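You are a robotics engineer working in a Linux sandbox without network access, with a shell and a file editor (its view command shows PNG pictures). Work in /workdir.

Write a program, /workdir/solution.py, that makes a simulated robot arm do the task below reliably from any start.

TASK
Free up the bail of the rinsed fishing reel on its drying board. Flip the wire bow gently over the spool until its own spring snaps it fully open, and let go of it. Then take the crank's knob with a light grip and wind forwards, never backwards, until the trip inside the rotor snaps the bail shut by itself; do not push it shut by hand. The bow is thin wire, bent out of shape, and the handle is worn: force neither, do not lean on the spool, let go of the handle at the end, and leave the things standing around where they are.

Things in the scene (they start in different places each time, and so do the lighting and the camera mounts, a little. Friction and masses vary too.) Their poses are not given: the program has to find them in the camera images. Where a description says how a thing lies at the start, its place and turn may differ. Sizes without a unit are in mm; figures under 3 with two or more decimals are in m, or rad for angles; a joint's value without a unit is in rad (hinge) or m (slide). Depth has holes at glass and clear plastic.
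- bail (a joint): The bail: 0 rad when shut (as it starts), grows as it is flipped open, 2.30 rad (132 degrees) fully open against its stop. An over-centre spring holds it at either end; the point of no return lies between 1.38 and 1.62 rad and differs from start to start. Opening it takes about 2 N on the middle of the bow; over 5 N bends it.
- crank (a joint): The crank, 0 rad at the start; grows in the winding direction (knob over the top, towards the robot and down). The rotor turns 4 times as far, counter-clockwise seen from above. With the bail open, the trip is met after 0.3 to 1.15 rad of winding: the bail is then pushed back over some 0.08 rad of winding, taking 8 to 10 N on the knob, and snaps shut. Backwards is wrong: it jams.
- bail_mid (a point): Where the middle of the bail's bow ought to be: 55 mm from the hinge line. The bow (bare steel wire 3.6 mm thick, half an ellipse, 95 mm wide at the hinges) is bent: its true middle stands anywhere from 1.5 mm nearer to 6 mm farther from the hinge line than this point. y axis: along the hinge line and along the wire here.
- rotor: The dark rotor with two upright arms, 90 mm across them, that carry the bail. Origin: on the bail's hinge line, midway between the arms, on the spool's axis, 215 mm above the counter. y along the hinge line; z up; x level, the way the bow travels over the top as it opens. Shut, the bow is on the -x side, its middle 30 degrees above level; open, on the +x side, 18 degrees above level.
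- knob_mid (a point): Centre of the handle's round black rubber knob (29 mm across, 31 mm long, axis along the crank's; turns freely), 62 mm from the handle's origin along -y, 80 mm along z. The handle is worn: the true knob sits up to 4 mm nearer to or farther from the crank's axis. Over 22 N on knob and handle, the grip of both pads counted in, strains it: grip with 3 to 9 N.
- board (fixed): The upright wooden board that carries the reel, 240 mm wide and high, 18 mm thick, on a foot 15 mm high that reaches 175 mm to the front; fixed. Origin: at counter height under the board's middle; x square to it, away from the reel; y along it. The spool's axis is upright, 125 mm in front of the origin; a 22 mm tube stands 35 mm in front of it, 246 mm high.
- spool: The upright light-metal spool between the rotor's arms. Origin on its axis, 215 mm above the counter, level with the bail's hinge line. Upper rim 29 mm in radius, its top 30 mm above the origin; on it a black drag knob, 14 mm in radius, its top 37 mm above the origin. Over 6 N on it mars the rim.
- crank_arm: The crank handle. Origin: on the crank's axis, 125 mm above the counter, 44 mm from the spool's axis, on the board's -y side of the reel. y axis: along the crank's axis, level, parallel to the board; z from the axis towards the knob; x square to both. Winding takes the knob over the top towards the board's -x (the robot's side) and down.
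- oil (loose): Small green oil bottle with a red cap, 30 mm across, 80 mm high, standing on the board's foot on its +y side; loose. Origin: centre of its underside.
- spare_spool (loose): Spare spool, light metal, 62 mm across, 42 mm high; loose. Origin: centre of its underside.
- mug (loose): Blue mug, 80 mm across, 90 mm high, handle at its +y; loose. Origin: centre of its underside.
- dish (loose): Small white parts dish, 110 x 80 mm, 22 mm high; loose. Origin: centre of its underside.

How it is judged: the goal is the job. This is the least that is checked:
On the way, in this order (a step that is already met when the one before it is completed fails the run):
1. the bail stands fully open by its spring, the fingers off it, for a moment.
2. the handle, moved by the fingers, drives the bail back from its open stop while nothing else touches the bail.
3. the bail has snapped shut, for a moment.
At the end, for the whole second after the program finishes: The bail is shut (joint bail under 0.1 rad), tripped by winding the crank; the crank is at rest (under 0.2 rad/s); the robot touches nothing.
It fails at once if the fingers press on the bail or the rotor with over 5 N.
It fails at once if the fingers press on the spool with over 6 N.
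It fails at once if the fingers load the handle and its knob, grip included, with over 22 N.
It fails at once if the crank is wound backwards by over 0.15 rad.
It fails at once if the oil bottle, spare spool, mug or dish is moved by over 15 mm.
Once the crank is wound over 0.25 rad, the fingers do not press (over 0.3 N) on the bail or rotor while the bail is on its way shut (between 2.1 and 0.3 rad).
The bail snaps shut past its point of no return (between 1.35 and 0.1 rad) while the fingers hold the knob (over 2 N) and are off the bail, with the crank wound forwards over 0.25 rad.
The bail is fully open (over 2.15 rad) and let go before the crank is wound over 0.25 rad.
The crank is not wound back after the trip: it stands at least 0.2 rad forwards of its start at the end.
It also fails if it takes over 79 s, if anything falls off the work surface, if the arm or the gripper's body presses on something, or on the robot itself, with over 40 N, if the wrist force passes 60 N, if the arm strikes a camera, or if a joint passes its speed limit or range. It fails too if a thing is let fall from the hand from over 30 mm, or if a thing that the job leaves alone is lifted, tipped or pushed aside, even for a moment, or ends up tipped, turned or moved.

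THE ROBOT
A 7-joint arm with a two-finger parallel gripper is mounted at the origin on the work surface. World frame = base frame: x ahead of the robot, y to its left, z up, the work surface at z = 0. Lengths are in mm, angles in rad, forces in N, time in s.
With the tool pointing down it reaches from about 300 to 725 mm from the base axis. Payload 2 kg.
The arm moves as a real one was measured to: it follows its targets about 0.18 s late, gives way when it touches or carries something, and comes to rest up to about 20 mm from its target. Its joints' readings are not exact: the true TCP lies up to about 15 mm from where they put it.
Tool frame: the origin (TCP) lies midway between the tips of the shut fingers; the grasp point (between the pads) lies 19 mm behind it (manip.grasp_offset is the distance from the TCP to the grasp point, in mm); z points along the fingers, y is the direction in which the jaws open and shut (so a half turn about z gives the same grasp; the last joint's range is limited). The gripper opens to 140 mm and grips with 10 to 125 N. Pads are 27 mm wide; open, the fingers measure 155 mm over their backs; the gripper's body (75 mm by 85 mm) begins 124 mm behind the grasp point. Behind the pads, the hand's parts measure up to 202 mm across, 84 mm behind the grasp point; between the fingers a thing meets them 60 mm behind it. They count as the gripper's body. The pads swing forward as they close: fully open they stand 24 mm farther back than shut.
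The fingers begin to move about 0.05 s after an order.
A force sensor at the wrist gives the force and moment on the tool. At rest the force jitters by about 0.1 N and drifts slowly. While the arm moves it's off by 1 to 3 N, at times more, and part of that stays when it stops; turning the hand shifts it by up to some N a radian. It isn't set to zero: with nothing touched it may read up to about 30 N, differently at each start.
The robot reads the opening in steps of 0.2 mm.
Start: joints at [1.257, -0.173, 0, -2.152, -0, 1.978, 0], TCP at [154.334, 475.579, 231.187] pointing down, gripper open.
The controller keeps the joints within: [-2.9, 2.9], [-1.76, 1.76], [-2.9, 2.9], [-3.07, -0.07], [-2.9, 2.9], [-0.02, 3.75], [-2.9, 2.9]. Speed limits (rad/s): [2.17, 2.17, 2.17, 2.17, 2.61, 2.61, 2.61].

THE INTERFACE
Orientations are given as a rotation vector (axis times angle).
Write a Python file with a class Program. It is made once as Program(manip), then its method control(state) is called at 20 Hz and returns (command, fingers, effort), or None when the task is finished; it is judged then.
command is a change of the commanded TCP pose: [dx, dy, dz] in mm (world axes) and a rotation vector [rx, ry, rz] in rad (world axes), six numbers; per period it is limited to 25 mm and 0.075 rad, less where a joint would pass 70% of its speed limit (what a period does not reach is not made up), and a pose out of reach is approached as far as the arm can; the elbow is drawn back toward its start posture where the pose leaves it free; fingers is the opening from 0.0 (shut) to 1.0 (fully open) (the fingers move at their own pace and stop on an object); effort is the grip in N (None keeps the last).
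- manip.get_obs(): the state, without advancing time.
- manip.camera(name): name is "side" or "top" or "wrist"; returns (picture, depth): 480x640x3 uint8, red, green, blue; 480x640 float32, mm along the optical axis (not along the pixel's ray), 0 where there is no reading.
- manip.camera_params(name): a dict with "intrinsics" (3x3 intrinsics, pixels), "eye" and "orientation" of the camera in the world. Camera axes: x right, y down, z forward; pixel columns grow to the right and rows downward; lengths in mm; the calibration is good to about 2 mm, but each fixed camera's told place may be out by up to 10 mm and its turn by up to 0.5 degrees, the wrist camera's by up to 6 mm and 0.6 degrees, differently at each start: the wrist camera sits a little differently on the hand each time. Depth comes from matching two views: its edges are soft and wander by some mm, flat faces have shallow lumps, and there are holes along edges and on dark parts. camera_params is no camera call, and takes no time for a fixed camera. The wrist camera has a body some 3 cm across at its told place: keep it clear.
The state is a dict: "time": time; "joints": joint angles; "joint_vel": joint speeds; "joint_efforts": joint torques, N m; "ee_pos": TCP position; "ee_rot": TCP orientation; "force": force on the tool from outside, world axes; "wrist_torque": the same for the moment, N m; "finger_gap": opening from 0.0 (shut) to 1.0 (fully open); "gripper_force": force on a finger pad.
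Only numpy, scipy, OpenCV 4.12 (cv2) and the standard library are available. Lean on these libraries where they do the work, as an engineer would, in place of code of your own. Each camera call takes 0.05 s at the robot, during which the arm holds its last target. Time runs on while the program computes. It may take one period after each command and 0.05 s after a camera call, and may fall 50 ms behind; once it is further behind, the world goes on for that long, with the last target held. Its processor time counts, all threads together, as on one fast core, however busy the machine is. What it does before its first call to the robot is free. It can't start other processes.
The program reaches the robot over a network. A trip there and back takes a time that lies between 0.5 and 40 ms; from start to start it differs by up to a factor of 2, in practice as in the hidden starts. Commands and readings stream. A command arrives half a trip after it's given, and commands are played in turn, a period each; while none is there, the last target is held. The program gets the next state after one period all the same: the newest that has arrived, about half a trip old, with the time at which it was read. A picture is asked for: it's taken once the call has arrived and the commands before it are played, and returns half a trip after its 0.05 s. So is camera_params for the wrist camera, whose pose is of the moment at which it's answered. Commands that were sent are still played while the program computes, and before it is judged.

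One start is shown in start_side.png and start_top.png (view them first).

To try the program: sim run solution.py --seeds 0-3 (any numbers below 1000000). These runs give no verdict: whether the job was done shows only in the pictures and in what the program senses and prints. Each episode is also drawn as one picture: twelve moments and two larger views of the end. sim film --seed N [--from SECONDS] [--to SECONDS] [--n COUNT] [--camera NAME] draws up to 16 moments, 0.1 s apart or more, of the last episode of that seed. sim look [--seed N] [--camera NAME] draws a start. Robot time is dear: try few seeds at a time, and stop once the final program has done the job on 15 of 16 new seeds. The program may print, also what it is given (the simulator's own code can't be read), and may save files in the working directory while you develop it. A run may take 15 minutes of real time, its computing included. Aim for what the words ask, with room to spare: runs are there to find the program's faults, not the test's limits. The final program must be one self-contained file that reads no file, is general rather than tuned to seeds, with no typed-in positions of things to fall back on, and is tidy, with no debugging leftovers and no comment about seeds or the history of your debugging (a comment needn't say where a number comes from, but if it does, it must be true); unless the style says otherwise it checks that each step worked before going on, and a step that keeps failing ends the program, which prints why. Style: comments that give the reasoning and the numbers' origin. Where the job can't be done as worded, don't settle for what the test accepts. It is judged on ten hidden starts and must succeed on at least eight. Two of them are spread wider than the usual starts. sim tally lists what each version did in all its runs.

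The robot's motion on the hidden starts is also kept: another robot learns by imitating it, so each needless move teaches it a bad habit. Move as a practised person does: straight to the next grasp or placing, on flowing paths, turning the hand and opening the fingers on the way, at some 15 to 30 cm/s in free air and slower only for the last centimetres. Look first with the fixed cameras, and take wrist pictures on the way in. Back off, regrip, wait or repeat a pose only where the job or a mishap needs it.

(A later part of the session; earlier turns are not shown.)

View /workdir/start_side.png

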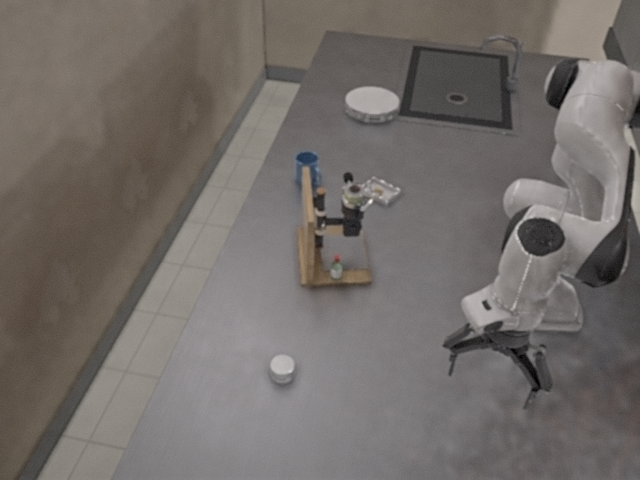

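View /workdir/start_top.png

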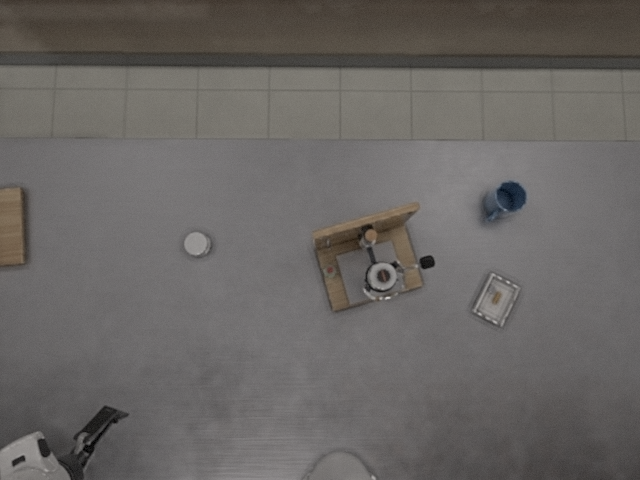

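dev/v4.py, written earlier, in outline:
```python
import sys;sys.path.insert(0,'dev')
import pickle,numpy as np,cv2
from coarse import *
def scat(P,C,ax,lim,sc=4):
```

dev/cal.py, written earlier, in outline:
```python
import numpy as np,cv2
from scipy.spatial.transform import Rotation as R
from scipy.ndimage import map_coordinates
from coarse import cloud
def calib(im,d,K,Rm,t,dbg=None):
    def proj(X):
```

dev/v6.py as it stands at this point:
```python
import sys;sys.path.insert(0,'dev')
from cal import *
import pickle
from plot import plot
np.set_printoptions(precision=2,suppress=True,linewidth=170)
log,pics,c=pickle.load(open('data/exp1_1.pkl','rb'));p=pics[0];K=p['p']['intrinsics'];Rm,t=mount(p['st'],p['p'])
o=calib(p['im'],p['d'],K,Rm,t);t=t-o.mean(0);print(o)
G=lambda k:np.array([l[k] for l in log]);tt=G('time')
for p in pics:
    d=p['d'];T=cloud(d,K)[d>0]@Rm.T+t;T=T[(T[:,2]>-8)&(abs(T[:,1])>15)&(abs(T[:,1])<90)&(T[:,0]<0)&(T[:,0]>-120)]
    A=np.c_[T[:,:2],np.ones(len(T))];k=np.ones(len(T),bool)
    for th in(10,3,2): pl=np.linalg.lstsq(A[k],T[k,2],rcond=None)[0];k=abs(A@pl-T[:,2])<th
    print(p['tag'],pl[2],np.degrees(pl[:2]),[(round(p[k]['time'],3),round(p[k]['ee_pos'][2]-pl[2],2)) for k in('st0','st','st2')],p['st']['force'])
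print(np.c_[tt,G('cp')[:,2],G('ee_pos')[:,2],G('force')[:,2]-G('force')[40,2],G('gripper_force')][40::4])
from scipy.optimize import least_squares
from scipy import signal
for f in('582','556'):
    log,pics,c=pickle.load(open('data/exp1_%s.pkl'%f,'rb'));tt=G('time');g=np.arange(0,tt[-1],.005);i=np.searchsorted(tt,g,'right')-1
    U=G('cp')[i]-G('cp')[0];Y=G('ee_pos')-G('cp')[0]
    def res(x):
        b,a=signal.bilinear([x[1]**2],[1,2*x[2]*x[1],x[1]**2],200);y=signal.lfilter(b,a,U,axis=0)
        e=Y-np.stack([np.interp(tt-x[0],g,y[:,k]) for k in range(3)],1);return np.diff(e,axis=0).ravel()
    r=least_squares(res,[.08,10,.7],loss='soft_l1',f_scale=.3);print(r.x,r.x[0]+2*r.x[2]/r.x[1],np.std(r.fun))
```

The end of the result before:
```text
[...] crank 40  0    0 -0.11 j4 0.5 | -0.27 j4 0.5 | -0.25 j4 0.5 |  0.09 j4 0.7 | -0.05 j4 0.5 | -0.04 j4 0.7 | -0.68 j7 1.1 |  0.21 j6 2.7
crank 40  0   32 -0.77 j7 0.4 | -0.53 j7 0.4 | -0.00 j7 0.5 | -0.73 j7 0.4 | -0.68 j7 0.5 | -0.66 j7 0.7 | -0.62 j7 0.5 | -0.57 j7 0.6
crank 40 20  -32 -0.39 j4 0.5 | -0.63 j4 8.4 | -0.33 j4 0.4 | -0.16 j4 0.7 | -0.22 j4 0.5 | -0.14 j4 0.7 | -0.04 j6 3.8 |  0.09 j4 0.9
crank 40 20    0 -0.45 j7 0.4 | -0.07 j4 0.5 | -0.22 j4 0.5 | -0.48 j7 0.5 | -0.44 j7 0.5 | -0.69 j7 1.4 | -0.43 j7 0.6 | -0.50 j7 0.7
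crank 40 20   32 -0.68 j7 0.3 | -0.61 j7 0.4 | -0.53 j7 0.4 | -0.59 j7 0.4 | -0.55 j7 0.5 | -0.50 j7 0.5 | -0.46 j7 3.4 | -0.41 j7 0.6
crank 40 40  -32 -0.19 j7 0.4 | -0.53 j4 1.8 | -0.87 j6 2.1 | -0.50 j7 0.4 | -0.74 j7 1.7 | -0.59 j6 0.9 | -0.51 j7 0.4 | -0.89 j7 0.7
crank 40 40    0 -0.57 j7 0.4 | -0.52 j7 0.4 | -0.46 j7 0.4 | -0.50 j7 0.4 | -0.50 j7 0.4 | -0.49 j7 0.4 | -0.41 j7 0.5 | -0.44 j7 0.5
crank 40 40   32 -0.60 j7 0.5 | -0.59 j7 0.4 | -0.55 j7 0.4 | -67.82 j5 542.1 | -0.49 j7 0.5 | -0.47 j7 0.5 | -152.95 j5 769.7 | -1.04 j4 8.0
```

```bash
cd /workdir; cat > solution.py <<'E'
"""Flip the reel's bail open with the back of the shut fingers, then wind the crank until it trips shut.

Lengths in mm, angles in rad, forces in N. All positions are kept in the frame of the arm's own
readings: the wrist camera, calibrated on the finger pads, measures the reel in that frame again and
again, so the error of the joint readings drops out.
"""
import cv2
import numpy as np
from scipy.ndimage import map_coordinates
from scipy.optimize import least_squares
from scipy.spatial.transform import Rotation
from scipy.special import comb

rad = np.radians
UP = np.array([0.0, 0.0, 1.0])
PERIOD = 0.05

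# The reel, from the task's description. Its origin is the rotor's: on the hinge line and the spool's axis.
HINGE_HEIGHT = 215.0
BOARD_TO_SPOOL = 125.0
RIM_REACH = np.hypot(29.0, 30.0)        # the spool's rim comes this far from the hinge line
BOW_RANGE = (53.5, 61.0)                # hinge line to the middle of the bent bow
BOW_HALF_WIDTH = 47.5
WIRE_RADIUS = 1.8
SHUT, OPEN = rad(30), rad(162)          # the bow's elevation, counted from the rotor's -x
CRANK_HUB = np.array([0.0, -106.0, -90.0])   # centre of the knob's circle, in board axes
CRANK_RADIUS = 80.0
KNOB_DIAMETER = 29.0

# Outlines (radius, place along the axis) of the two round parts, as the wrist camera's depth shows them.
SPOOL_OUTLINE = np.array([(0, 37), (12, 36), (14.3, 34), (14.5, 30), (27.5, 30), (29, 28), (27, 22),
                          (27, 4), (30, 3.5), (30.5, 0), (29, -13), (33, -13.5), (34, -22)], float)
KNOB_OUTLINE = np.array([(6, 15.5), (12, 14), (14.5, 10), (14.5, -10), (12, -14), (8, -15.7), (0, -16)])

# The gripper.
FULL_GAP = 140.0
PAD_THICKNESS = 7.5                     # (155 mm over the backs - 140 mm opening) / 2
OPEN_TIP_Z = -26.0
JOINT_LOW = np.array([-2.9, -1.76, -2.9, -3.07, -2.9, -0.02, -2.9])
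JOINT_HIGH = np.array([2.9, 1.76, 2.9, -0.07, 2.9, 3.75, 2.9])

CRUISE = 280.0
FLIP_FROM, FLIP_TO = rad(24), rad(129)
FLIP_TILTS = (rad(35), rad(-10))


class Failure(Exception):
    """A step that cannot be completed; the message says why."""


def yawed(angle):
    return Rotation.from_rotvec([0.0, 0.0, angle])


def hand(yaw, tilt):
    """Jaws along the x axis of a frame turned by yaw, fingers down and tilted towards that x."""
    return Rotation.from_euler("ZY", [yaw, -tilt]) * Rotation.from_matrix([[0, 1, 0], [1, 0, 0], [0, 0, -1]])


def smoothstep(u):
    u = np.clip(u, 0.0, 1.0)
    return u * u * (3 - 2 * u)


# ---------------------------------------------------------------- seeing

def back_project(depth, intrinsics, mask):
    v, u = np.nonzero(mask)
    z = depth[v, u].astype(float)
    return np.c_[(u - intrinsics[0, 2]) / intrinsics[0, 0] * z, (v - intrinsics[1, 2]) / intrinsics[1, 1] * z, z]


def survey(depth, params):
    """Rough (spool origin, board yaw, rotor yaw, crank angle from upright) from the top camera."""
    pts = back_project(depth, params["intrinsics"], depth > 0)
    pts = pts @ Rotation.from_rotvec(params["orientation"]).as_matrix().T + params["eye"]
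    pts = pts[(pts[:, 0] > 280) & (pts[:, 0] < 950) & (abs(pts[:, 1]) < 500)]

    # Heights are taken from the counter as seen, which removes the camera's error in height and tilt.
    counter = pts[abs(pts[:, 2]) < 30][::11]
    basis, inside = np.c_[counter[:, :2], np.ones(len(counter))], np.ones(len(counter), bool)
    for tolerance in (8, 5, 4):
        plane = np.linalg.lstsq(basis[inside], counter[inside, 2], rcond=None)[0]
        inside = abs(basis @ plane - counter[:, 2]) < tolerance
    pts[:, 2] -= pts[:, :2] @ plane[:2] + plane[2]

    # Board (240 mm), tube and spool (up to 252 mm) are the only tall things; the board's top edge is
    # the 20 mm strip that holds the most of their points.
    tall = pts[(pts[:, 2] > 228) & (pts[:, 2] < 265), :2]
    if len(tall) < 300:
        raise Failure("the top camera does not show the board")
    strips = []
    for angle in rad(np.arange(-80, 80, 1.5)):
        across = tall @ [np.cos(angle), np.sin(angle)]
        ordered = np.sort(across)
        counts = np.searchsorted(ordered, ordered + 20) - np.arange(len(ordered))
        strips.append((counts.max(), abs(across - ordered[counts.argmax()] - 10) < 16))
    edge = tall[max(strips, key=lambda strip: strip[0])[1]]
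    normal = np.linalg.svd(edge - edge.mean(0), full_matrices=False)[2][1]
    normal *= np.sign(normal[0])
    board_yaw = np.arctan2(normal[1], normal[0])

    axis = edge.mean(0) - BOARD_TO_SPOOL * normal
    for _ in range(5):
        top = tall[np.linalg.norm(tall - axis, axis=1) < 36]
        if len(top) < 100:
            raise Failure("the top camera does not show the spool in front of the board")
        axis = top.mean(0)
    origin = np.r_[axis, HINGE_HEIGHT]

    local = (pts - origin) @ yawed(board_yaw).as_matrix()
    knob = local[(abs(local[:, 1] - CRANK_HUB[1]) < 14) & (abs(local[:, 0]) < 95) & (local[:, 2] > -75)]
    reach = np.hypot(local[:, 0], local[:, 1])
    arms = local[(reach > 38) & (reach < 52) & (local[:, 2] > -10) & (local[:, 2] < 17)]
    if len(knob) < 10 or len(arms) < 8:
        raise Failure("the top camera does not show the knob and the rotor's arms")
    crank = np.arcsin(np.clip(-np.median(knob[:, 0]) / CRANK_RADIUS, -1, 1))
    # The arms stand opposite each other on the rotor's y axis, so their doubled bearings agree.
    rotor = np.angle(-np.exp(2j * np.arctan2(arms[:, 1], arms[:, 0])).mean()) / 2
    return origin, board_yaw, board_yaw + rotor, crank


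def outline_distance(radius, along, outline):
    """Signed distance of (radius, along) points from a polyline."""
    start, step = outline[:-1], np.diff(outline, axis=0)
    dr, da = radius[:, None] - start[:, 0], along[:, None] - start[:, 1]
    share = np.clip((dr * step[:, 0] + da * step[:, 1]) / (step ** 2).sum(1), 0, 1)
    dist = np.hypot(dr - share * step[:, 0], da - share * step[:, 1])
    nearest = np.arange(len(dist)), dist.argmin(1)
    return dist[nearest] * np.sign(da * step[:, 0] - dr * step[:, 1])[nearest]


def fit_round(pts, guess, axis, outline):
    """Origin of a round part with a known axis and outline, or None if the points do not match it."""
    pts = pts[::len(pts) // 500 + 1]

    def misfit(shift):
        rel = pts - guess - shift
        along = rel @ axis
        return outline_distance(np.linalg.norm(rel - np.outer(along, axis), axis=1), along, outline)

    fit = least_squares(misfit, np.zeros(3), loss="cauchy", f_scale=1.0, xtol=1e-2, ftol=1e-4, max_nfev=20)
    return guess + fit.x if np.mean(abs(fit.fun) < 1.5) > 0.6 else None


def find_spool(view, guess):
    rel = view.surfaces - guess
    near = rel[(np.hypot(rel[:, 0], rel[:, 1]) < 58) & (rel[:, 2] > 8) & (rel[:, 2] < 58)]
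    if len(near) < 150:
        return None
    # The rim's flat top, 30 mm above the origin, is the commonest height.
    counts, heights = np.histogram(near[:, 2], np.arange(8, 59))
    rim = heights[np.convolve(counts, np.ones(3), "same").argmax()] + 0.5
    centre = near[abs(near[:, 2] - rim) < 2].mean(0) - 30 * UP
    rel = rel - centre
    body = (np.hypot(rel[:, 0], rel[:, 1]) < 40) & (rel[:, 2] > -20) & (rel[:, 2] < 42)
    return fit_round(view.surfaces[body], guess + centre, UP, SPOOL_OUTLINE)


def find_knob(view, guess, axis):
    for reach in (32, 23):
        near = view.surfaces[np.linalg.norm(view.surfaces - guess, axis=1) < reach]
        if len(near) < 60:
            return None
        if reach == 32:     # the visible half's centroid lies about 11 mm nearer than the centre
            seen = np.median(near, axis=0)
            guess = seen + 11 * (seen - view.eye) / np.linalg.norm(seen - view.eye)
    return fit_round(near, guess, axis, KNOB_OUTLINE)


def find_bow(view, origin, elevation, yaws):
    """(Millimetres of wire seen, rotor yaw, bow radius) for a bow at this elevation, near one of the yaws."""
    rel = view.wires - origin
    reach = np.hypot(rel[:, 0], rel[:, 1])
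    rel = rel[(reach > 39) & (reach < 68) & (rel[:, 2] > 6) & (rel[:, 2] < 38)]
    rel = rel[::len(rel) // 600 + 1]

    def misfit(yaw, radius):
        x = rel[:, 0] * np.cos(yaw) + rel[:, 1] * np.sin(yaw)
        y = rel[:, 1] * np.cos(yaw) - rel[:, 0] * np.sin(yaw)
        out = rel[:, 2] * np.sin(elevation) - x * np.cos(elevation)
        off_plane = rel[:, 2] * np.cos(elevation) + x * np.sin(elevation)
        return (np.hypot(out / radius, y / BOW_HALF_WIDTH) - 1) * 52, off_plane, y

    def matched(yaw, radius):
        radial, off_plane, y = misfit(yaw, radius)
        return (np.hypot(radial, off_plane) < 2.5) & (abs(y) < 40), y

    def length(yaw, radius):
        on_wire, y = matched(yaw, radius)
        return 2 * len(np.unique(y[on_wire] // 2))

    best = max(((yaw, radius) for yaw in yaws for radius in (55.0, 59.0)), key=lambda bow: length(*bow))
    if length(*best) < 10:
        return 0, best[0], best[1]
    keep = np.tile(np.hypot(*misfit(*best)[:2]) < 5, 2) & np.tile(abs(misfit(*best)[2]) < 42, 2)
    best = least_squares(lambda bow: np.concatenate(misfit(*bow)[:2])[keep], best, loss="cauchy",
                         x_scale=(0.02, 1.0), max_nfev=12).x
    return length(*best), best[0], float(np.clip(best[1], *BOW_RANGE))


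class View:
    """One wrist picture as points: smooth surfaces, and the centre lines of thin things."""

    def __init__(self, depth, camera, position, rotation):
        self.eye = position + rotation.apply(camera.place)
        filled = np.where(depth > 0, depth, 2000).astype(np.float32)
        close = filled < 480
        smooth = close & (cv2.morphologyEx(filled, cv2.MORPH_GRADIENT, np.ones((3, 3))) < 5)
        smooth[1::2] = smooth[:, 1::2] = False
        # Depth smears backwards at edges, so on a wire only the nearest pixels are true.
        ridge = close & (filled - cv2.erode(filled, np.ones((3, 3))) < 1.0) \
            & (cv2.morphologyEx(filled, cv2.MORPH_BLACKHAT, np.ones((15, 15))) > 6)

        def to_world(mask, deeper):
            pts = back_project(depth + deeper, camera.intrinsics, mask) @ camera.axes.T + camera.place
            own = (pts[:, 2] < -45) | ((pts[:, 2] < 2) & (abs(pts[:, 0]) < 18) & (abs(pts[:, 1]) < 12))
            return pts[~own] @ rotation.as_matrix().T + position

        self.surfaces = to_world(smooth, 0.0)
        self.wires = to_world(ridge, WIRE_RADIUS)


class WristCamera:
    """The wrist camera's place in the tool frame."""

    def __init__(self, params, state):
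        to_tool = Rotation.from_rotvec(state["ee_rot"]).inv()
        self.intrinsics = params["intrinsics"]
        self.axes = (to_tool * Rotation.from_rotvec(params["orientation"])).as_matrix()
        self.place = to_tool.apply(params["eye"] - state["ee_pos"])

    def pad_error(self, picture, depth, side):
        """Where the told mount makes one fully open pad appear, less where it is (tool axes).

        Depth gives the pad's inner face (y); its outline, sharp only in the picture, gives x and z.
        """
        solid = cv2.erode(((depth > 0) & (depth < 300)).astype(np.uint8), np.ones((9, 9))) > 0
        pts = back_project(depth, self.intrinsics, solid) @ self.axes.T + self.place
        face = pts[(abs(pts[:, 0]) < 12) & (abs(pts[:, 2] + 48) < 15) & (abs(pts[:, 1] - 70 * side) < 12)]
        if len(face) < 100:
            raise Failure("the wrist camera does not show the open pads")
        dy = np.median(face[:, 1]) - 70 * side
        grey = cv2.GaussianBlur(picture.astype(np.float32).mean(2), (0, 0), 0.7)
        # Three edges that stand against the counter: the tip, the tip's near end, the far long side.
        edges = (((11, 70, 0), (-11, 70, 0)), ((-13, 71, 0), (-13, 75, 0)), ((13, 70, -22), (13, 70, -2)))

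        def contrast(shifts):
            total = 0
            for ends in edges:
                line = np.linspace(*ends, 12) * [1, side, 1] + OPEN_TIP_Z * UP
                seen = (line + shifts[:, None] - self.place) @ self.axes @ self.intrinsics.T
                pixels = seen[..., :2] / seen[..., 2:]
                du, dv = (pixels[:, -1] - pixels[:, 0]).mean(0)
                outward = side * np.array([-dv, du]) / np.hypot(du, dv)
                inner, outer, beyond = (map_coordinates(grey, (pixels + k * outward).T[::-1], order=1).mean(0)
                                        for k in (-1.2, 1.2, 3.6))
                # A step with plain counter beyond it: this passes over the inner side of a glinting rim.
                total = total + np.sqrt(np.maximum(abs(inner - outer) - abs(outer - beyond), 0))
            return total

        best = np.array([0.0, dy, 0.0])
        for span, step in ((12.0, 0.6), (1.0, 0.2)):
            grid = np.arange(-span, span + step / 2, step)
            shifts = best + np.stack(np.meshgrid(grid, 0.0, grid), -1).reshape(-1, 3)
            best = shifts[contrast(shifts).argmax()]
        return best


# ---------------------------------------------------------------- moving

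class Servo:
    """Makes the arm follow a reference in spite of joint friction and load.

    A model of the arm's lag predicts where the targets sent should have put it; what it falls short
    of that is added to the next targets.
    """
    DELAY, OMEGA, DAMPING = 0.13, 9.1, 0.5      # fitted to logged free moves of the arm
    LAG = DELAY + 2 * DAMPING / OMEGA

    def __init__(self, state):
        self.position = state["ee_pos"].copy()
        self.rotation = Rotation.from_rotvec(state["ee_rot"])
        self.sent = [(-np.inf, self.position, self.rotation)]
        self.clock = state["time"]
        self.model, self.model_speed = self.position.copy(), np.zeros(3)
        self.shortfall, self.turn_shortfall = np.zeros(3), np.zeros(3)

    def sent_before(self, time):
        return next(entry for entry in reversed(self.sent) if entry[0] <= time)

    def observe(self, state):
        dt = 0.005
        while self.clock < state["time"] - dt / 2:
            pull = self.sent_before(self.clock - self.DELAY + dt / 2)[1] - self.model
            self.model_speed += dt * (self.OMEGA ** 2 * pull - 2 * self.DAMPING * self.OMEGA * self.model_speed)
            self.model += dt * self.model_speed
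            self.clock += dt
        self.shortfall += 0.35 * (self.model - state["ee_pos"] - self.shortfall)
        # Friction leaves the hand up to 2 degrees off, which does no harm; only more is made up.
        turn = (self.sent_before(self.clock - self.LAG)[2] * Rotation.from_rotvec(state["ee_rot"]).inv()).as_rotvec()
        turn *= max(0.0, 1 - rad(2.5) / (np.linalg.norm(turn) + 1e-9))
        self.turn_shortfall += 0.1 * (turn - self.turn_shortfall)

    def command(self, position, rotation):
        step = position + self.shortfall - self.position
        turn = (Rotation.from_rotvec(self.turn_shortfall) * rotation * self.rotation.inv()).as_rotvec()
        step *= min(1.0, 24.0 / (np.linalg.norm(step) + 1e-9))
        turn *= min(1.0, 0.07 / (np.linalg.norm(turn) + 1e-9))
        self.position, self.rotation = self.position + step, Rotation.from_rotvec(turn) * self.rotation
        self.sent.append((self.clock, self.position, self.rotation))
        return np.r_[step, turn]


class Route:
    """A Bezier curve, timed to speed up briskly, cruise, and slow down over its last centimetres."""

    def __init__(self, controls, start_speed, end_speed, cruise=CRUISE, least_time=0.0):
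        order, u = len(controls) - 1, np.linspace(0, 1, 300)[:, None]
        k = np.arange(order + 1)
        self.points = (comb(order, k) * u ** k * (1 - u) ** (order - k)) @ np.array(controls)
        steps = np.linalg.norm(np.diff(self.points, axis=0), axis=1)
        done = np.r_[0, np.cumsum(steps)]
        self.left = done[-1] - done
        speed = np.minimum(np.sqrt(start_speed ** 2 + 2 * 600 * done), np.minimum(cruise, end_speed + 2.4 * self.left))
        self.times = np.r_[0, np.cumsum(2 * steps / (speed[1:] + speed[:-1]))]
        self.times *= max(1.0, least_time / self.times[-1])
        self.duration = self.times[-1]

    def at(self, time):
        return np.array([np.interp(time, self.times, column) for column in self.points.T])

    def time_at(self, left):
        return np.interp(-left, -self.left, self.times)


def turned(start, end, share):
    return Rotation.from_rotvec(smoothstep(share) * (end * start.inv()).as_rotvec()) * start


def flip_pose(elevation, bow):
    """(TCP in the rotor's frame, tilt) that lays the back of the leading pad against the bow's middle."""
    tilt = np.interp(elevation, (SHUT, FLIP_TO), FLIP_TILTS)
    along, forward = np.array([np.sin(tilt), 0, -np.cos(tilt)]), np.array([np.cos(tilt), 0, np.sin(tilt)])
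    overlap = 0.48 * (bow - RIM_REACH) + np.interp(elevation, (SHUT, rad(55)), (6.0, 0.0))
    wire = bow * np.array([-np.cos(elevation), 0, np.sin(elevation)])
    return wire - (WIRE_RADIUS + PAD_THICKNESS) * forward + overlap * along, tilt


def on_crank(angle, radius):
    return radius * np.array([-np.sin(angle), 0.0, np.cos(angle)])


# ---------------------------------------------------------------- the job

class Program:
    def __init__(self, manip):
        self.manip = manip
        self.gap, self.effort = FULL_GAP, 6.0
        self.job = self.run()
        self.servo = None

    def control(self, state):
        self.state = state
        self.servo = self.servo or Servo(state)
        self.servo.observe(state)
        try:
            self.reference = next(self.job)
        except StopIteration:
            return None
        except Failure as failure:
            print("Stopped:", failure)
            return None
        return self.servo.command(*self.reference), self.gap / FULL_GAP, self.effort

    def look(self):
        """A wrist picture, placed by the arm's pose at the moment it was taken: 0.05 s before the next state."""
        before = self.state
        depth = self.manip.camera("wrist")[1]
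        after = self.manip.get_obs()
        share = np.clip(1 - PERIOD / max(after["time"] - before["time"], PERIOD), 0, 1)
        start, end = Rotation.from_rotvec(before["ee_rot"]), Rotation.from_rotvec(after["ee_rot"])
        self.state = after
        self.servo.observe(after)
        return View(depth, self.camera, before["ee_pos"] + share * (after["ee_pos"] - before["ee_pos"]),
                    Rotation.from_rotvec(share * (end * start.inv()).as_rotvec()) * start)

    def follow(self, pose_at, duration, events=()):
        """Play pose_at(time); each event is (time, call), and a call that returns False ends the move."""
        events, start = list(events), self.state["time"] - PERIOD
        while True:
            if events and self.state["time"] - start >= events[0][0] and events.pop(0)[1]() is False:
                return False
            time = self.state["time"] - start
            # A picture holds the target for up to 0.09 s: lead by half of that, so the arm flows on.
            lead = 0.04 if events and time + PERIOD >= events[0][0] else 0.0
            self.aim += 0.3 * (self.reel - self.aim)
            yield pose_at(min(time + lead, duration))
            if time >= duration and not events:
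                return True

    def run(self):
        origin, self.board_yaw, rotor_yaw, self.crank = survey(self.manip.camera("top")[1], self.manip.camera_params("top"))
        picture, depth = self.manip.camera("wrist")
        self.camera = WristCamera(self.manip.camera_params("wrist"), self.state)
        self.camera.place -= np.mean([self.camera.pad_error(picture, depth, side) for side in (1, -1)], axis=0)
        self.reel = np.r_[origin, rotor_yaw, np.mean(BOW_RANGE)]
        self.aim = self.reel.copy()
        self.reference = self.servo.position, self.servo.rotation
        yield self.reference
        yield from self.flip_bail()
        yield from self.reach_knob()
        yield from self.wind()

    def at_rotor(self, local):
        return self.aim[:3] + yawed(self.aim[3]).apply(local)

    def see_spool(self):
        view = self.look()
        origin = find_spool(view, self.reel[:3])
        if origin is not None:
            self.reel[:3] = origin
        return view

    def see_shut_bow(self):
        view = self.see_spool()
        seen, yaw, bow = find_bow(view, self.reel[:3], SHUT, self.reel[3] + rad(np.arange(-24, 25, 4)))
        if seen >= 24:
            self.reel[3:] = yaw, bow

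    def flip_bail(self):
        self.gap = 0.0
        start, start_turn = self.reference
        start = yawed(self.aim[3]).inv().apply(start - self.aim[:3])
        entry, tilt = flip_pose(FLIP_FROM, self.aim[4])
        swing = (hand(self.aim[3], tilt) * start_turn.inv()).magnitude()
        route = Route([start, entry + [-190, 0, 35], entry + [-75, 0, -8], entry + [-14, 0, -12], entry], 0, 28,
                      least_time=1.0 + swing / 0.8)

        def approach(time):
            local = route.at(time) + flip_pose(FLIP_FROM, self.aim[4])[0] - entry
            return self.at_rotor(local), turned(start_turn, hand(self.aim[3], tilt), time / route.time_at(25))

        yield from self.follow(approach, route.duration, [(route.time_at(d), self.see_shut_bow) for d in (75, 16)])

        times, elevations = (0, 0.9, 2.7), (FLIP_FROM, rad(50), FLIP_TO)

        def arc(time):
            local, tilt = flip_pose(np.interp(time, times, elevations), self.aim[4])
            return self.at_rotor(local), hand(self.aim[3], tilt)

        yield from self.follow(arc, times[-1], [(t, self.see_spool) for t in (0.7, 1.4, 2.1)])

    def reach_knob(self):
        board = yawed(self.board_yaw)
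        axis = board.apply([0, 1, 0])
        start, start_turn = self.reference
        self.knob = board.apply(CRANK_HUB + on_crank(self.crank, CRANK_RADIUS))
        grasp_turn = hand(self.board_yaw, 0.0)
        start = start - self.aim[:3]
        grasp = self.knob - 21 * UP
        route = Route([start, start + 35 * UP, np.r_[grasp[:2], 115], grasp + 70 * UP, grasp], 40, 25, cruise=180)

        def pose(time):
            return self.aim[:3] + route.at(time), turned(start_turn, grasp_turn, time / route.time_at(35))

        def check_open():
            view = self.see_spool()
            yaws = self.reel[3] + rad(np.arange(-24, 25, 4))
            print("open", find_bow(view, self.reel[:3], OPEN, yaws), "shut", find_bow(view, self.reel[:3], SHUT, yaws))
            knob = find_knob(view, self.reel[:3] + self.knob, axis)
            self.knob_local = board.inv().apply(knob - self.reel[:3]) - CRANK_HUB
            self.reel[:3] = knob - self.knob
            self.gap = 56.0

        def see_knob():
            knob = find_knob(self.look(), self.reel[:3] + self.knob, axis)
            self.reel[:3] = knob - self.knob

        yield from self.follow(pose, route.duration, [(0.5, check_open), (route.time_at(30), see_knob)])

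    def wind(self):
        board = yawed(self.board_yaw)
        angle, radius = np.arctan2(-self.knob_local[0], self.knob_local[2]), np.hypot(self.knob_local[0], self.knob_local[2])
        hub = self.reel[:3] + self.knob - board.apply(on_crank(angle, radius))
        print(angle, self.crank, radius, self.knob_local)
        self.gap = 34.0
        for _ in range(5):
            yield self.reference
        while self.state["gripper_force"] < 7 and self.gap > 20:
            self.gap -= 0.2
            yield self.reference
        for _ in range(10):
            yield self.reference
        self.gap = 56.0
        for _ in range(10):
            yield self.reference
E
cat > dev/dbg.py <<'E'
import sys;sys.path.insert(0,'/workdir')
import numpy as np,pickle,time
import solution as S
class M:
    def __init__(s,m): s.m=m;s.pics=[];s.grasp_offset=m.grasp_offset
    def camera(s,n):
        r=s.m.camera(n);s.pics.append([n,r[0],r[1]]);return r
    def camera_params(s,n):
        r=s.m.camera_params(n);s.pics[-1].append(r);return r
    def get_obs(s): return s.m.get_obs()
V0=S.View.__init__;VIEWS=[]
def vi(self,depth,camera,position,rotation):
    VIEWS.append((depth,position,rotation.as_rotvec(),P.state['time']));V0(self,depth,camera,position,rotation)
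S.View.__init__=vi
def wrap(name):
    f=getattr(S,name)
    def g(*a):
        r=f(*a);CALLS.append((round(P.state['time'],2),name,r));return r
    setattr(S,name,g)
CALLS=[]
for n in('survey','find_spool','find_knob','find_bow'): wrap(n)
class Program(S.Program):
    def __init__(s,m):
        global P;P=s
        super().__init__(M(m));s.log=[];VIEWS.clear();CALLS.clear()
    def control(s,st):
        t=time.process_time()
        try: r=super().control(st)
        except Exception:
            import traceback;traceback.print_exc(file=sys.stdout);r=None
        if r is None:
            tag='%d_%d'%tuple(CALLS[0][2][0][:2]);print('log',tag,'t',st['time'])
            pickle.dump(dict(log=s.log,pics=s.manip.pics,views=VIEWS,calls=CALLS,cam=vars(s.camera),st0=s.log[0]),open('/workdir/data/run_%s.pkl'%tag,'wb'))
        else:
            s.log.append(dict(st,tc=s.state['time'],ref=s.reference[0].copy(),rr=s.reference[1].as_rotvec(),cp=s.servo.position.copy(),short=s.servo.shortfall.copy(),gap=s.gap,reel=s.reel.copy(),aim=s.aim.copy(),cpu=time.process_time()-t,by=s.board_yaw,hub=np.array(getattr(s,'hub',[np.nan]*3)),ph=s.job.gi_yieldfrom.__name__ if s.job.gi_yieldfrom else ''))
        return r
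E
cat > dev/t1.py <<'E'
import sys;sys.path.insert(0,'.')
from solution import *
import solution as S,pickle,glob,time
np.set_printoptions(precision=2,suppress=True,linewidth=170)
for f in sorted(glob.glob('data/cap*')):
    D=pickle.load(open(f,'rb'));t=time.process_time();s=survey(D['top'][1],D['top_p']);t1=time.process_time()
    c=WristCamera(D['wrist_p'],D['st']);o=np.array([c.pad_error(*D['wrist'],k) for k in(1,-1)]);t2=time.process_time()
    c.place-=o.mean(0);v=View(D['wrist'][1],c,D['st']['ee_pos'],Rotation.from_rotvec(D['st']['ee_rot']))
    P=v.surfaces;P=P[(P[:,2]<30)]-D['st']['ee_pos']*[1,1,0];pl=np.linalg.lstsq(np.c_[P[:,:2],np.ones(len(P))],P[:,2],rcond=None)[0]
    print(s[0],np.degrees(s[1:]),o.mean(0),o[0]-o[1],'table %.2f'%pl[2],t1-t,t2-t1)
for f in('582','556','1'):
    log,pics,c=pickle.load(open('data/exp1_%s.pkl'%f,'rb'));p=pics[0];cam=WristCamera(p['p'],p['st']);o=np.mean([cam.pad_error(p['im'],p['d'],k) for k in(1,-1)],0);cam.place-=o
    if f=='1': print('contact plane',3.66-2.75-o[2]);break
    for p in pics[1:]:
        t=time.process_time();v=View(p['d'],cam,p['st']['ee_pos'],Rotation.from_rotvec(p['st']['ee_rot']));t1=time.process_time()
        O=find_spool(v,np.r_[c['s'],215]);t2=time.process_time()
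        if O is None: print(p['tag'],None);continue
        b=find_bow(v,O,SHUT,c['yaw']+c['rot']+rad(np.arange(-24,25,4)));t3=time.process_time();b2=find_bow(v,O,OPEN,rad(np.arange(0,360,5)));B=yawed(c['yaw']);t4=time.process_time()
        k=find_knob(v,O+B.apply(CRANK_HUB+on_crank(c['crank'],80)),B.apply([0,1,0]));t5=time.process_time()
        print(p['tag'],O-np.r_[c['s'],215],b[0],np.array([np.degrees(b[1]-c['yaw']-c['rot']),b[2]]),b2[0],None if k is None else B.inv().apply(k-O)-CRANK_HUB,np.diff([t,t1,t2,t3,t4,t5])*1000)
E
OMP_NUM_THREADS=1 OPENBLAS_NUM_THREADS=1 python3 dev/t1.py
```

```text
[582.45  71.21 215.  ] [-17.77 -52.58  -2.38] [ 3.3  -1.67 -1.3 ] [-0.6  0.1 -3. ] table 8.01 0.053887940999999995 0.03653395099999995
[559.64  97.43 215.  ] [ 0.24 -6.71  7.8 ] [ 4.4  -1.06  2.4 ] [-1.6   0.77  0.  ] table 7.60 0.03274254799999998 0.03556985999999995
[544.83 -38.06 215.  ] [-18.76 -50.46 -11.48] [-1.   -0.13 -5.1 ] [ 0.4  -0.34  2.6 ] table 5.88 0.03912481899999998 0.036404278999999984
[556.24 147.85 215.  ] [26.3  56.3  -6.48] [ 1.9   3.94 -1.  ] [ 0.6   0.15 -1.2 ] table 7.73 0.03145561099999994 0.03932703900000001
[489.89  63.81 215.  ] [-7.23 16.1  -1.61] [-1.7 -0.3  3.4] [0.6  0.12 0.4 ] table 6.45 0.03160052499999999 0.043755821999999944
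[553.84  98.77 215.  ] [-22.84 -14.86   7.3 ] [-5.2  -1.61  1.5 ] [-0.4  -0.31  0.2 ] table 8.33 0.03351911199999991 0.04709519400000006
[539.95 127.57 215.  ] [-20.78 -42.81  -2.85] [-0.    1.36 -3.1 ] [1.2  0.19 3.  ] table 5.77 0.037925615999999884 0.03403447599999998
[512.21  34.37 215.  ] [-10.09   4.93 -14.2 ] [-0.1  -1.91 -6.3 ] [ 0.2  -0.24  1.8 ] table 6.64 0.03420624299999986 0.04342919500000009
far [ 3.43 -1.43 11.28] 30 [-6.42 58.78] 16 [ 3.49  0.62 79.02] [6.39 9.37 3.28 5.76 5.09]
arc30 [ 2.61 -0.34 10.91] 46 [-3.4  58.27] 14 [ 3.69  0.47 79.1 ] [ 7.48 10.94  3.99  6.59  7.04]
arc60 [ 2.58 -2.79 10.8 ] 60 [-4.09 58.15] 16 [ 3.36  0.04 79.21] [6.8  9.34 3.19 6.48 6.21]
arc90 [ 2.75 -6.37  9.72] 80 [-6.47 58.2 ] 16 [ 2.52  0.24 79.22] [5.97 9.12 3.88 8.18 5.71]
arc120 [ 1.53 -8.45  7.7 ] 74 [-8.12 57.51] 16 [ 2.75 -0.41 79.49] [6.21 7.21 4.05 8.05 5.  ]
k90 [-1.46 -9.45  4.92] 0 [-8. 59.] 0 [ 1.9   0.18 79.86] [6.46 9.97 0.83 3.26 6.47]
k35 [-1.77 -8.19  5.63] 0 [-24.  55.] 0 [ 2.45 -0.3  79.5 ] [ 7.24 11.21  0.86  3.54  7.51]
far [ 12.55 -17.26   6.2 ] 70 [-8.42 60.87] 18 [ 9.21 -0.04 82.47] [ 9.57 14.32  5.28 10.08  8.81]
arc30 [ 11.76 -16.66   6.55] 62 [-7.93 60.9 ] 14 [ 9.53  0.14 82.78] [11.31 16.14  5.58 11.18 11.43]
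arc60 [ 12.65 -16.73   7.91] 76 [-8.26 60.85] 18 [ 9.06  0.04 82.39] [11.01 12.79  5.15 11.1   8.89]
arc90 [ 14.03 -16.94   8.46] 74 [-9.58 60.73] 14 [ 9.54 -0.4  82.33] [ 9.02  9.12  6.13 10.42  7.83]
arc120 [ 15.12 -16.32   8.56] 80 [-11.38  60.93] 14 [ 8.77  0.08 82.27] [ 9.02 12.26  6.43 13.07  8.01]
k90 [ 11.15 -18.43   4.66] 0 [ 0. 59.] 14 [ 9.19 -0.51 82.75] [10.25 18.58  1.69 11.16  9.39]
k35 [ 10.35 -19.42   4.57] 22 [-6.68 60.4 ] 18 [ 9.93 -0.34 82.7 ] [ 9.56 17.87  5.26 10.04  7.64]
contact plane -1.0899999999999914
```

```bash
cd /workdir; cat > dev/t2.py <<'E'
import sys;sys.path[:0]=['.','dev']
from solution import *
import pickle,glob
from scipy.spatial import cKDTree
from v4 import scat
import cal
np.set_printoptions(precision=2,suppress=True,linewidth=170)
ref=None
for f in [sorted(glob.glob('data/cap*'))[i] for i in(3,0,1,2,4,5,6,7)]:
    D=pickle.load(open(f,'rb'));c=WristCamera(D['wrist_p'],D['st']);o=np.array([c.pad_error(*D['wrist'],k) for k in(1,-1)])
    o2=cal.calib(*D['wrist'],c.intrinsics,c.axes,c.place)
    d=D['wrist'][1];m=cv2.erode(((d>0)&(d<300)).astype(np.uint8),np.ones((7,7)))>0
    P=back_project(d,c.intrinsics,m)@c.axes.T+c.place
    if ref is None:
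        ref=P-o.mean(0);T=cKDTree(ref);nb=ref[T.query(ref,40)[1]];nb=nb-nb.mean(1,keepdims=True);N=np.linalg.eigh(np.einsum('nki,nkj->nij',nb,nb))[1][:,:,0]
        C=(abs(N)*255).astype(np.uint8)
        cv2.imwrite('pics/a.png',np.vstack([scat(ref,C,(1,2),(-110,110,-130,-15),7),scat(ref,C,(1,0),(-110,110,-30,25),7)]))
    Q=P[::3];Rm=np.eye(3);t=-o.mean(0);c0=np.array([0,0,-26.])
    for it in range(25):
        X=(Q-c0)@Rm.T+c0+t;dd,i=T.query(X);r=((X-ref[i])*N[i]).sum(1);w=(dd<2)/(1+(r/.4)**2)
        A=np.c_[N[i],np.cross(X-c0,N[i])];x=-np.linalg.solve((A.T*w)@A,(A.T*w)@r);t=t+x[:3];Rm=Rotation.from_rotvec(x[3:]).as_matrix()@Rm
    rv=Rotation.from_matrix(Rm).as_rotvec();tr=[-t-np.cross(rv,[0,70*s,0]) for s in(1,-1)]
    print(-t,np.degrees(rv),'new',(o-tr)[:,[0,2]].ravel(),'old',(o2-tr)[:,[0,2]].ravel())
E
python3 dev/t2.py
```

View /workdir/pics/a.png

```text
[ 1.9   3.94 -1.  ] [0. 0. 0.] new [ 0.3 -0.6 -0.3  0.6] old [ 0.6  -3.25 -0.4  -3.  ]
[ 3.03 -1.76 -1.79] [ 0.1  -0.12 -0.08] new [ 0.07 -0.88  0.47  1.87] old [ 0.07 -3.83 -0.38 -4.33]
[ 4.13 -1.18  0.98] [-0.33 -0.09 -0.54] new [0.13 1.02 0.4  1.82] old [ 0.28 -1.88 -0.3  -3.83]
[-0.89 -0.3  -2.88] [-0.08  0.08 -0.16] new [ 0.29 -1.02 -0.51 -3.43] old [ 0.34 -4.22 -0.31 -5.03]
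[-1.91 -0.37  4.4 ] [-0.29  0.18  0.15] new [ 0.32 -1.16  0.1  -0.84] old [ 0.22 -4.26  0.35 -3.29]
[-5.41 -1.73  1.94] [-0.38  0.35 -0.45] new [ 0.57 -0.8  -0.14 -0.08] old [ 0.72 -3.65 -0.14 -3.73]
[ 0.21  1.05 -1.63] [-0.58 -0.17  0.18] new [ 0.17 -0.68 -0.58 -2.27] old [ 0.32 -3.58 -0.23 -4.42]
[ 0.11 -2.1  -4.39] [-0.17 -0.17 -0.06] new [-0.03 -1.22 -0.38 -2.6 ] old [-0.03 -4.32 -0.43 -4.9 ]
```

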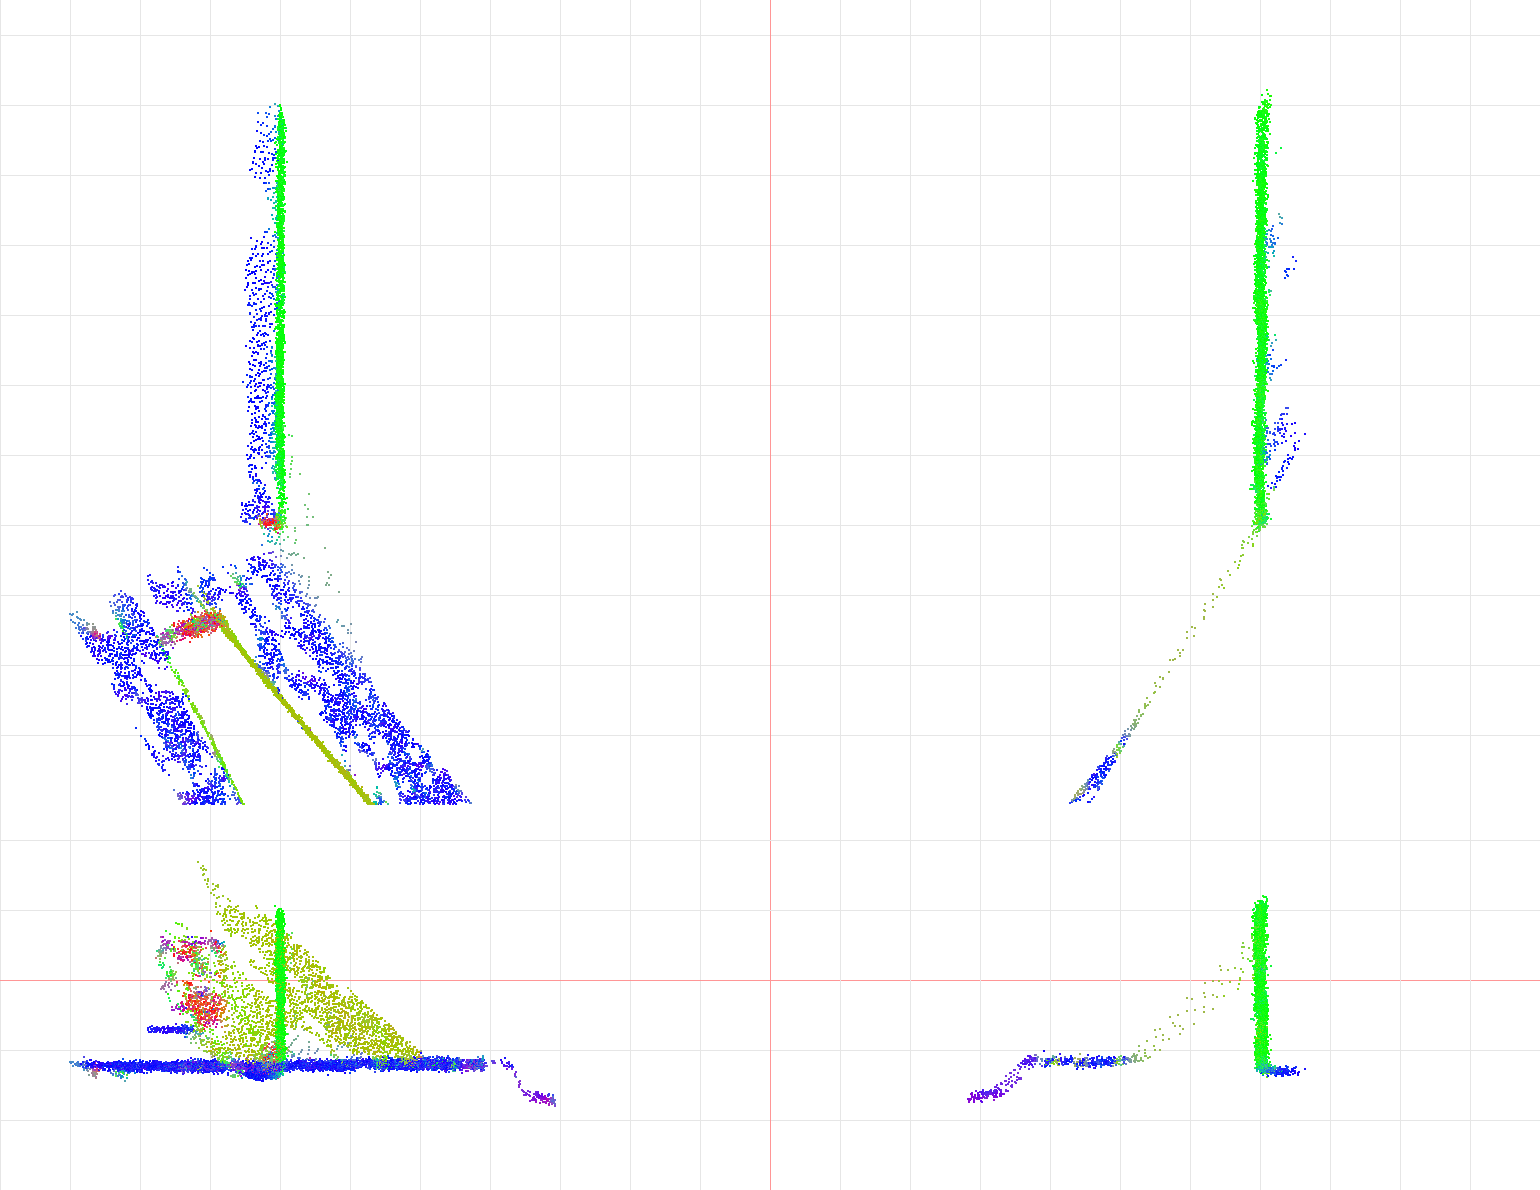

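```bash
cd /workdir; cat >> dev/t2.py <<'E'
    X=(P-c0)@Rm.T+c0+t
    a=X[(abs(X[:,0]+12)<1.5)&(X[:,2]<-100)&(X[:,2]>-130)&(X[:,1]<0)];b=X[(X[:,0]>-9)&(X[:,0]<12)&(X[:,2]<-108)&(X[:,2]>-135)&(abs((X[:,1]+78)*.78+(X[:,2]+104)*.63)<3)]
    nn=np.linalg.svd(b-b.mean(0),full_matrices=False)[2][2];nn*=np.sign(nn[1])
    print('    ',np.median(a[:,0]),len(a),nn,np.median(b@[0,.78,.626]),b.mean(0),len(b))
E
python3 dev/t2.py | grep '^    '
```

```text
     -12.120452349715208 4431 [0.   0.76 0.64] -126.20286356402832 [  -2.62  -65.51 -119.91] 1567
     -12.11772873073976 5020 [0.01 0.77 0.64] -126.15097695133012 [  -2.25  -66.17 -119.06] 1085
     -12.146631886894701 5394 [-0.01  0.76  0.65] -126.21491864903521 [  -2.75  -66.56 -118.68] 1283
     -12.156437533391538 5232 [0.01 0.77 0.64] -125.98694804571319 [  -2.46  -64.8  -120.52] 1209
     -12.124346285633345 4311 [0.01 0.77 0.64] -126.04823576105797 [  -0.28  -64.14 -121.43] 2085
     -12.153303462838561 4459 [-0.    0.76  0.64] -125.97893611590733 [  -0.52  -63.49 -122.17] 2177
     -12.13728631968739 5598 [0.   0.77 0.64] -126.08863861245169 [  -1.6   -65.42 -119.93] 1853
     -12.047478362931916 4377 [-0.    0.76  0.64] -126.28178694461272 [  -2.35  -65.74 -119.76] 1233
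```

```bash
cd /workdir; python3 - <<'E'
s=open('solution.py').read()
a=s.index('    def pad_error');b=s.index('# ---------------------------------------------------------------- moving')
s=s[:a]+'''    def calibrate(self, depth):
        """Correct the told mount (up to 6 mm and 0.6 degrees out) on flat faces of the fully open gripper."""
        solid = cv2.erode(((depth > 0) & (depth < 300)).astype(np.uint8), np.ones((7, 7))) > 0
        seen = back_project(depth, self.intrinsics, solid)[::5]

        def on_face(face, tolerance):
            normal, offset, low, high = face
            pts = seen @ self.axes.T + self.place
            pts = pts[np.all((pts > low) & (pts < high), axis=1) & (abs(pts @ normal - offset) < tolerance)]
            if len(pts) < 20:
                raise Failure("the wrist camera does not show the open gripper")
            return pts, pts @ normal - offset

        # One axis after the other first, so that the joint fit starts with each point on its own face.
        for face, axis in zip(GRIPPER_FACES[1:], (1, 0, 2)):
            self.place[axis] -= np.median(on_face(face, 10.0)[1]) / face[0][axis]
        for tolerance in (2.0, 1.2, 1.2):
            rows, misses = [], []
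            for face in GRIPPER_FACES:
                pts, miss = on_face(face, tolerance)
                rows.append(np.c_[np.tile(face[0], (len(pts), 1)), np.cross(pts, face[0])])
                misses.append(miss)
            fix = np.linalg.lstsq(np.vstack(rows), -np.concatenate(misses), rcond=None)[0]
            turn = Rotation.from_rotvec(fix[3:]).as_matrix()
            self.axes, self.place = turn @ self.axes, turn @ self.place + fix[:3]


'''+s[b:]
s=s.replace('OPEN_TIP_Z = -26.0\n','''# Flat faces of the open gripper in the tool frame: (normal, offset, corners of a box around the face).
# The two pads, the links' sides and one link's slanted inside; the last two were measured in wrist
# depth, and checked by touching the counter with the fingertips.
GRIPPER_FACES = (((0, 1, 0), 70.0, (-11, 55, -75), (11, 85, -35)),
                 ((0, 1, 0), -70.0, (-11, -85, -75), (11, -55, -35)),
                 ((1, 0, 0), -12.1, (-25, -100, -135), (0, 100, -100)),
                 ((0, 0.766, 0.643), -127.2, (-9, -76, -140), (12, -50, -100)))
''').replace('from scipy.ndimage import map_coordinates\n','')
s=s.replace('''picture, depth = self.manip.camera("wrist")
        self.camera''','''depth = self.manip.camera("wrist")[1]
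        self.camera''').replace("self.camera.place -= np.mean([self.camera.pad_error(picture, depth, side) for side in (1, -1)], axis=0)","self.camera.calibrate(depth)")
open('solution.py','w').write(s)
E
cat > dev/t3.py <<'E'
import sys;sys.path[:0]=['.','dev']
from solution import *
import pickle,glob
np.set_printoptions(precision=2,suppress=True,linewidth=170)
for f in [sorted(glob.glob('data/cap*'))[i] for i in(3,0,1,2,4,5,6,7)]:
    D=pickle.load(open(f,'rb'));c=WristCamera(D['wrist_p'],D['st']);x=c.axes.T@([0,0,-26]-c.place);A=c.axes;c.calibrate(D['wrist'][1])
    v=View(D['wrist'][1],c,D['st']['ee_pos'],Rotation.from_rotvec(D['st']['ee_rot']))
    P=v.surfaces;P=P[(P[:,2]<30)]-D['st']['ee_pos']*[1,1,0];pl=np.linalg.lstsq(np.c_[P[:,:2],np.ones(len(P))],P[:,2],rcond=None)[0]
    print([0,0,-26]-(c.axes@x+c.place),np.degrees(Rotation.from_matrix(c.axes@A.T).as_rotvec()),np.degrees(pl[:2]),pl[2])
log,pics,c=pickle.load(open('data/exp1_1.pkl','rb'));p=pics[0];cam=WristCamera(p['p'],p['st']);cam.calibrate(p['d'])
for p in pics[-2:]:
    T=View(p['d'],cam,np.zeros(3),Rotation.identity()).surfaces;T=T[(T[:,2]>-8)&(abs(T[:,1])>15)&(abs(T[:,1])<90)&(T[:,0]<0)&(T[:,0]>-120)]
    pl=np.linalg.lstsq(np.c_[T[:,:2],np.ones(len(T))],T[:,2],rcond=None)[0];print(np.degrees(pl[:2]),pl[2])
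E
python3 dev/t3.py
```

```text
[ 1.91  4.08 -1.13] [0.2  0.22 0.34] [0.92 1.15] 7.583077948282099
[ 3.34 -1.46 -1.81] [ 0.59 -0.06  0.26] [0.77 0.87] 7.557566181570581
[ 4.33 -1.02  0.8 ] [-0.11  0.07 -0.14] [0.74 0.89] 5.994130129622662
[-0.57 -0.06 -2.72] [0.34 0.06 0.14] [0.86 1.02] 8.28549245557184
[-0.98 -0.3   4.47] [-0.07 -0.26  0.42] [1.   0.66] 7.553166787489199
[-4.69 -1.68  2.09] [-0.08  0.06 -0.19] [0.92 0.8 ] 8.912931208118188
[ 1.02  1.3  -1.65] [-0.2  -0.48  0.48] [0.9  0.64] 7.2778622381998685
[ 0.32 -1.92 -4.63] [ 0.11 -0.06  0.22] [0.97 0.88] 8.340890505359058
[-2.02 -0.25] 0.08157555287669879
[-1.99 -0.25] 0.04228348531727994
```

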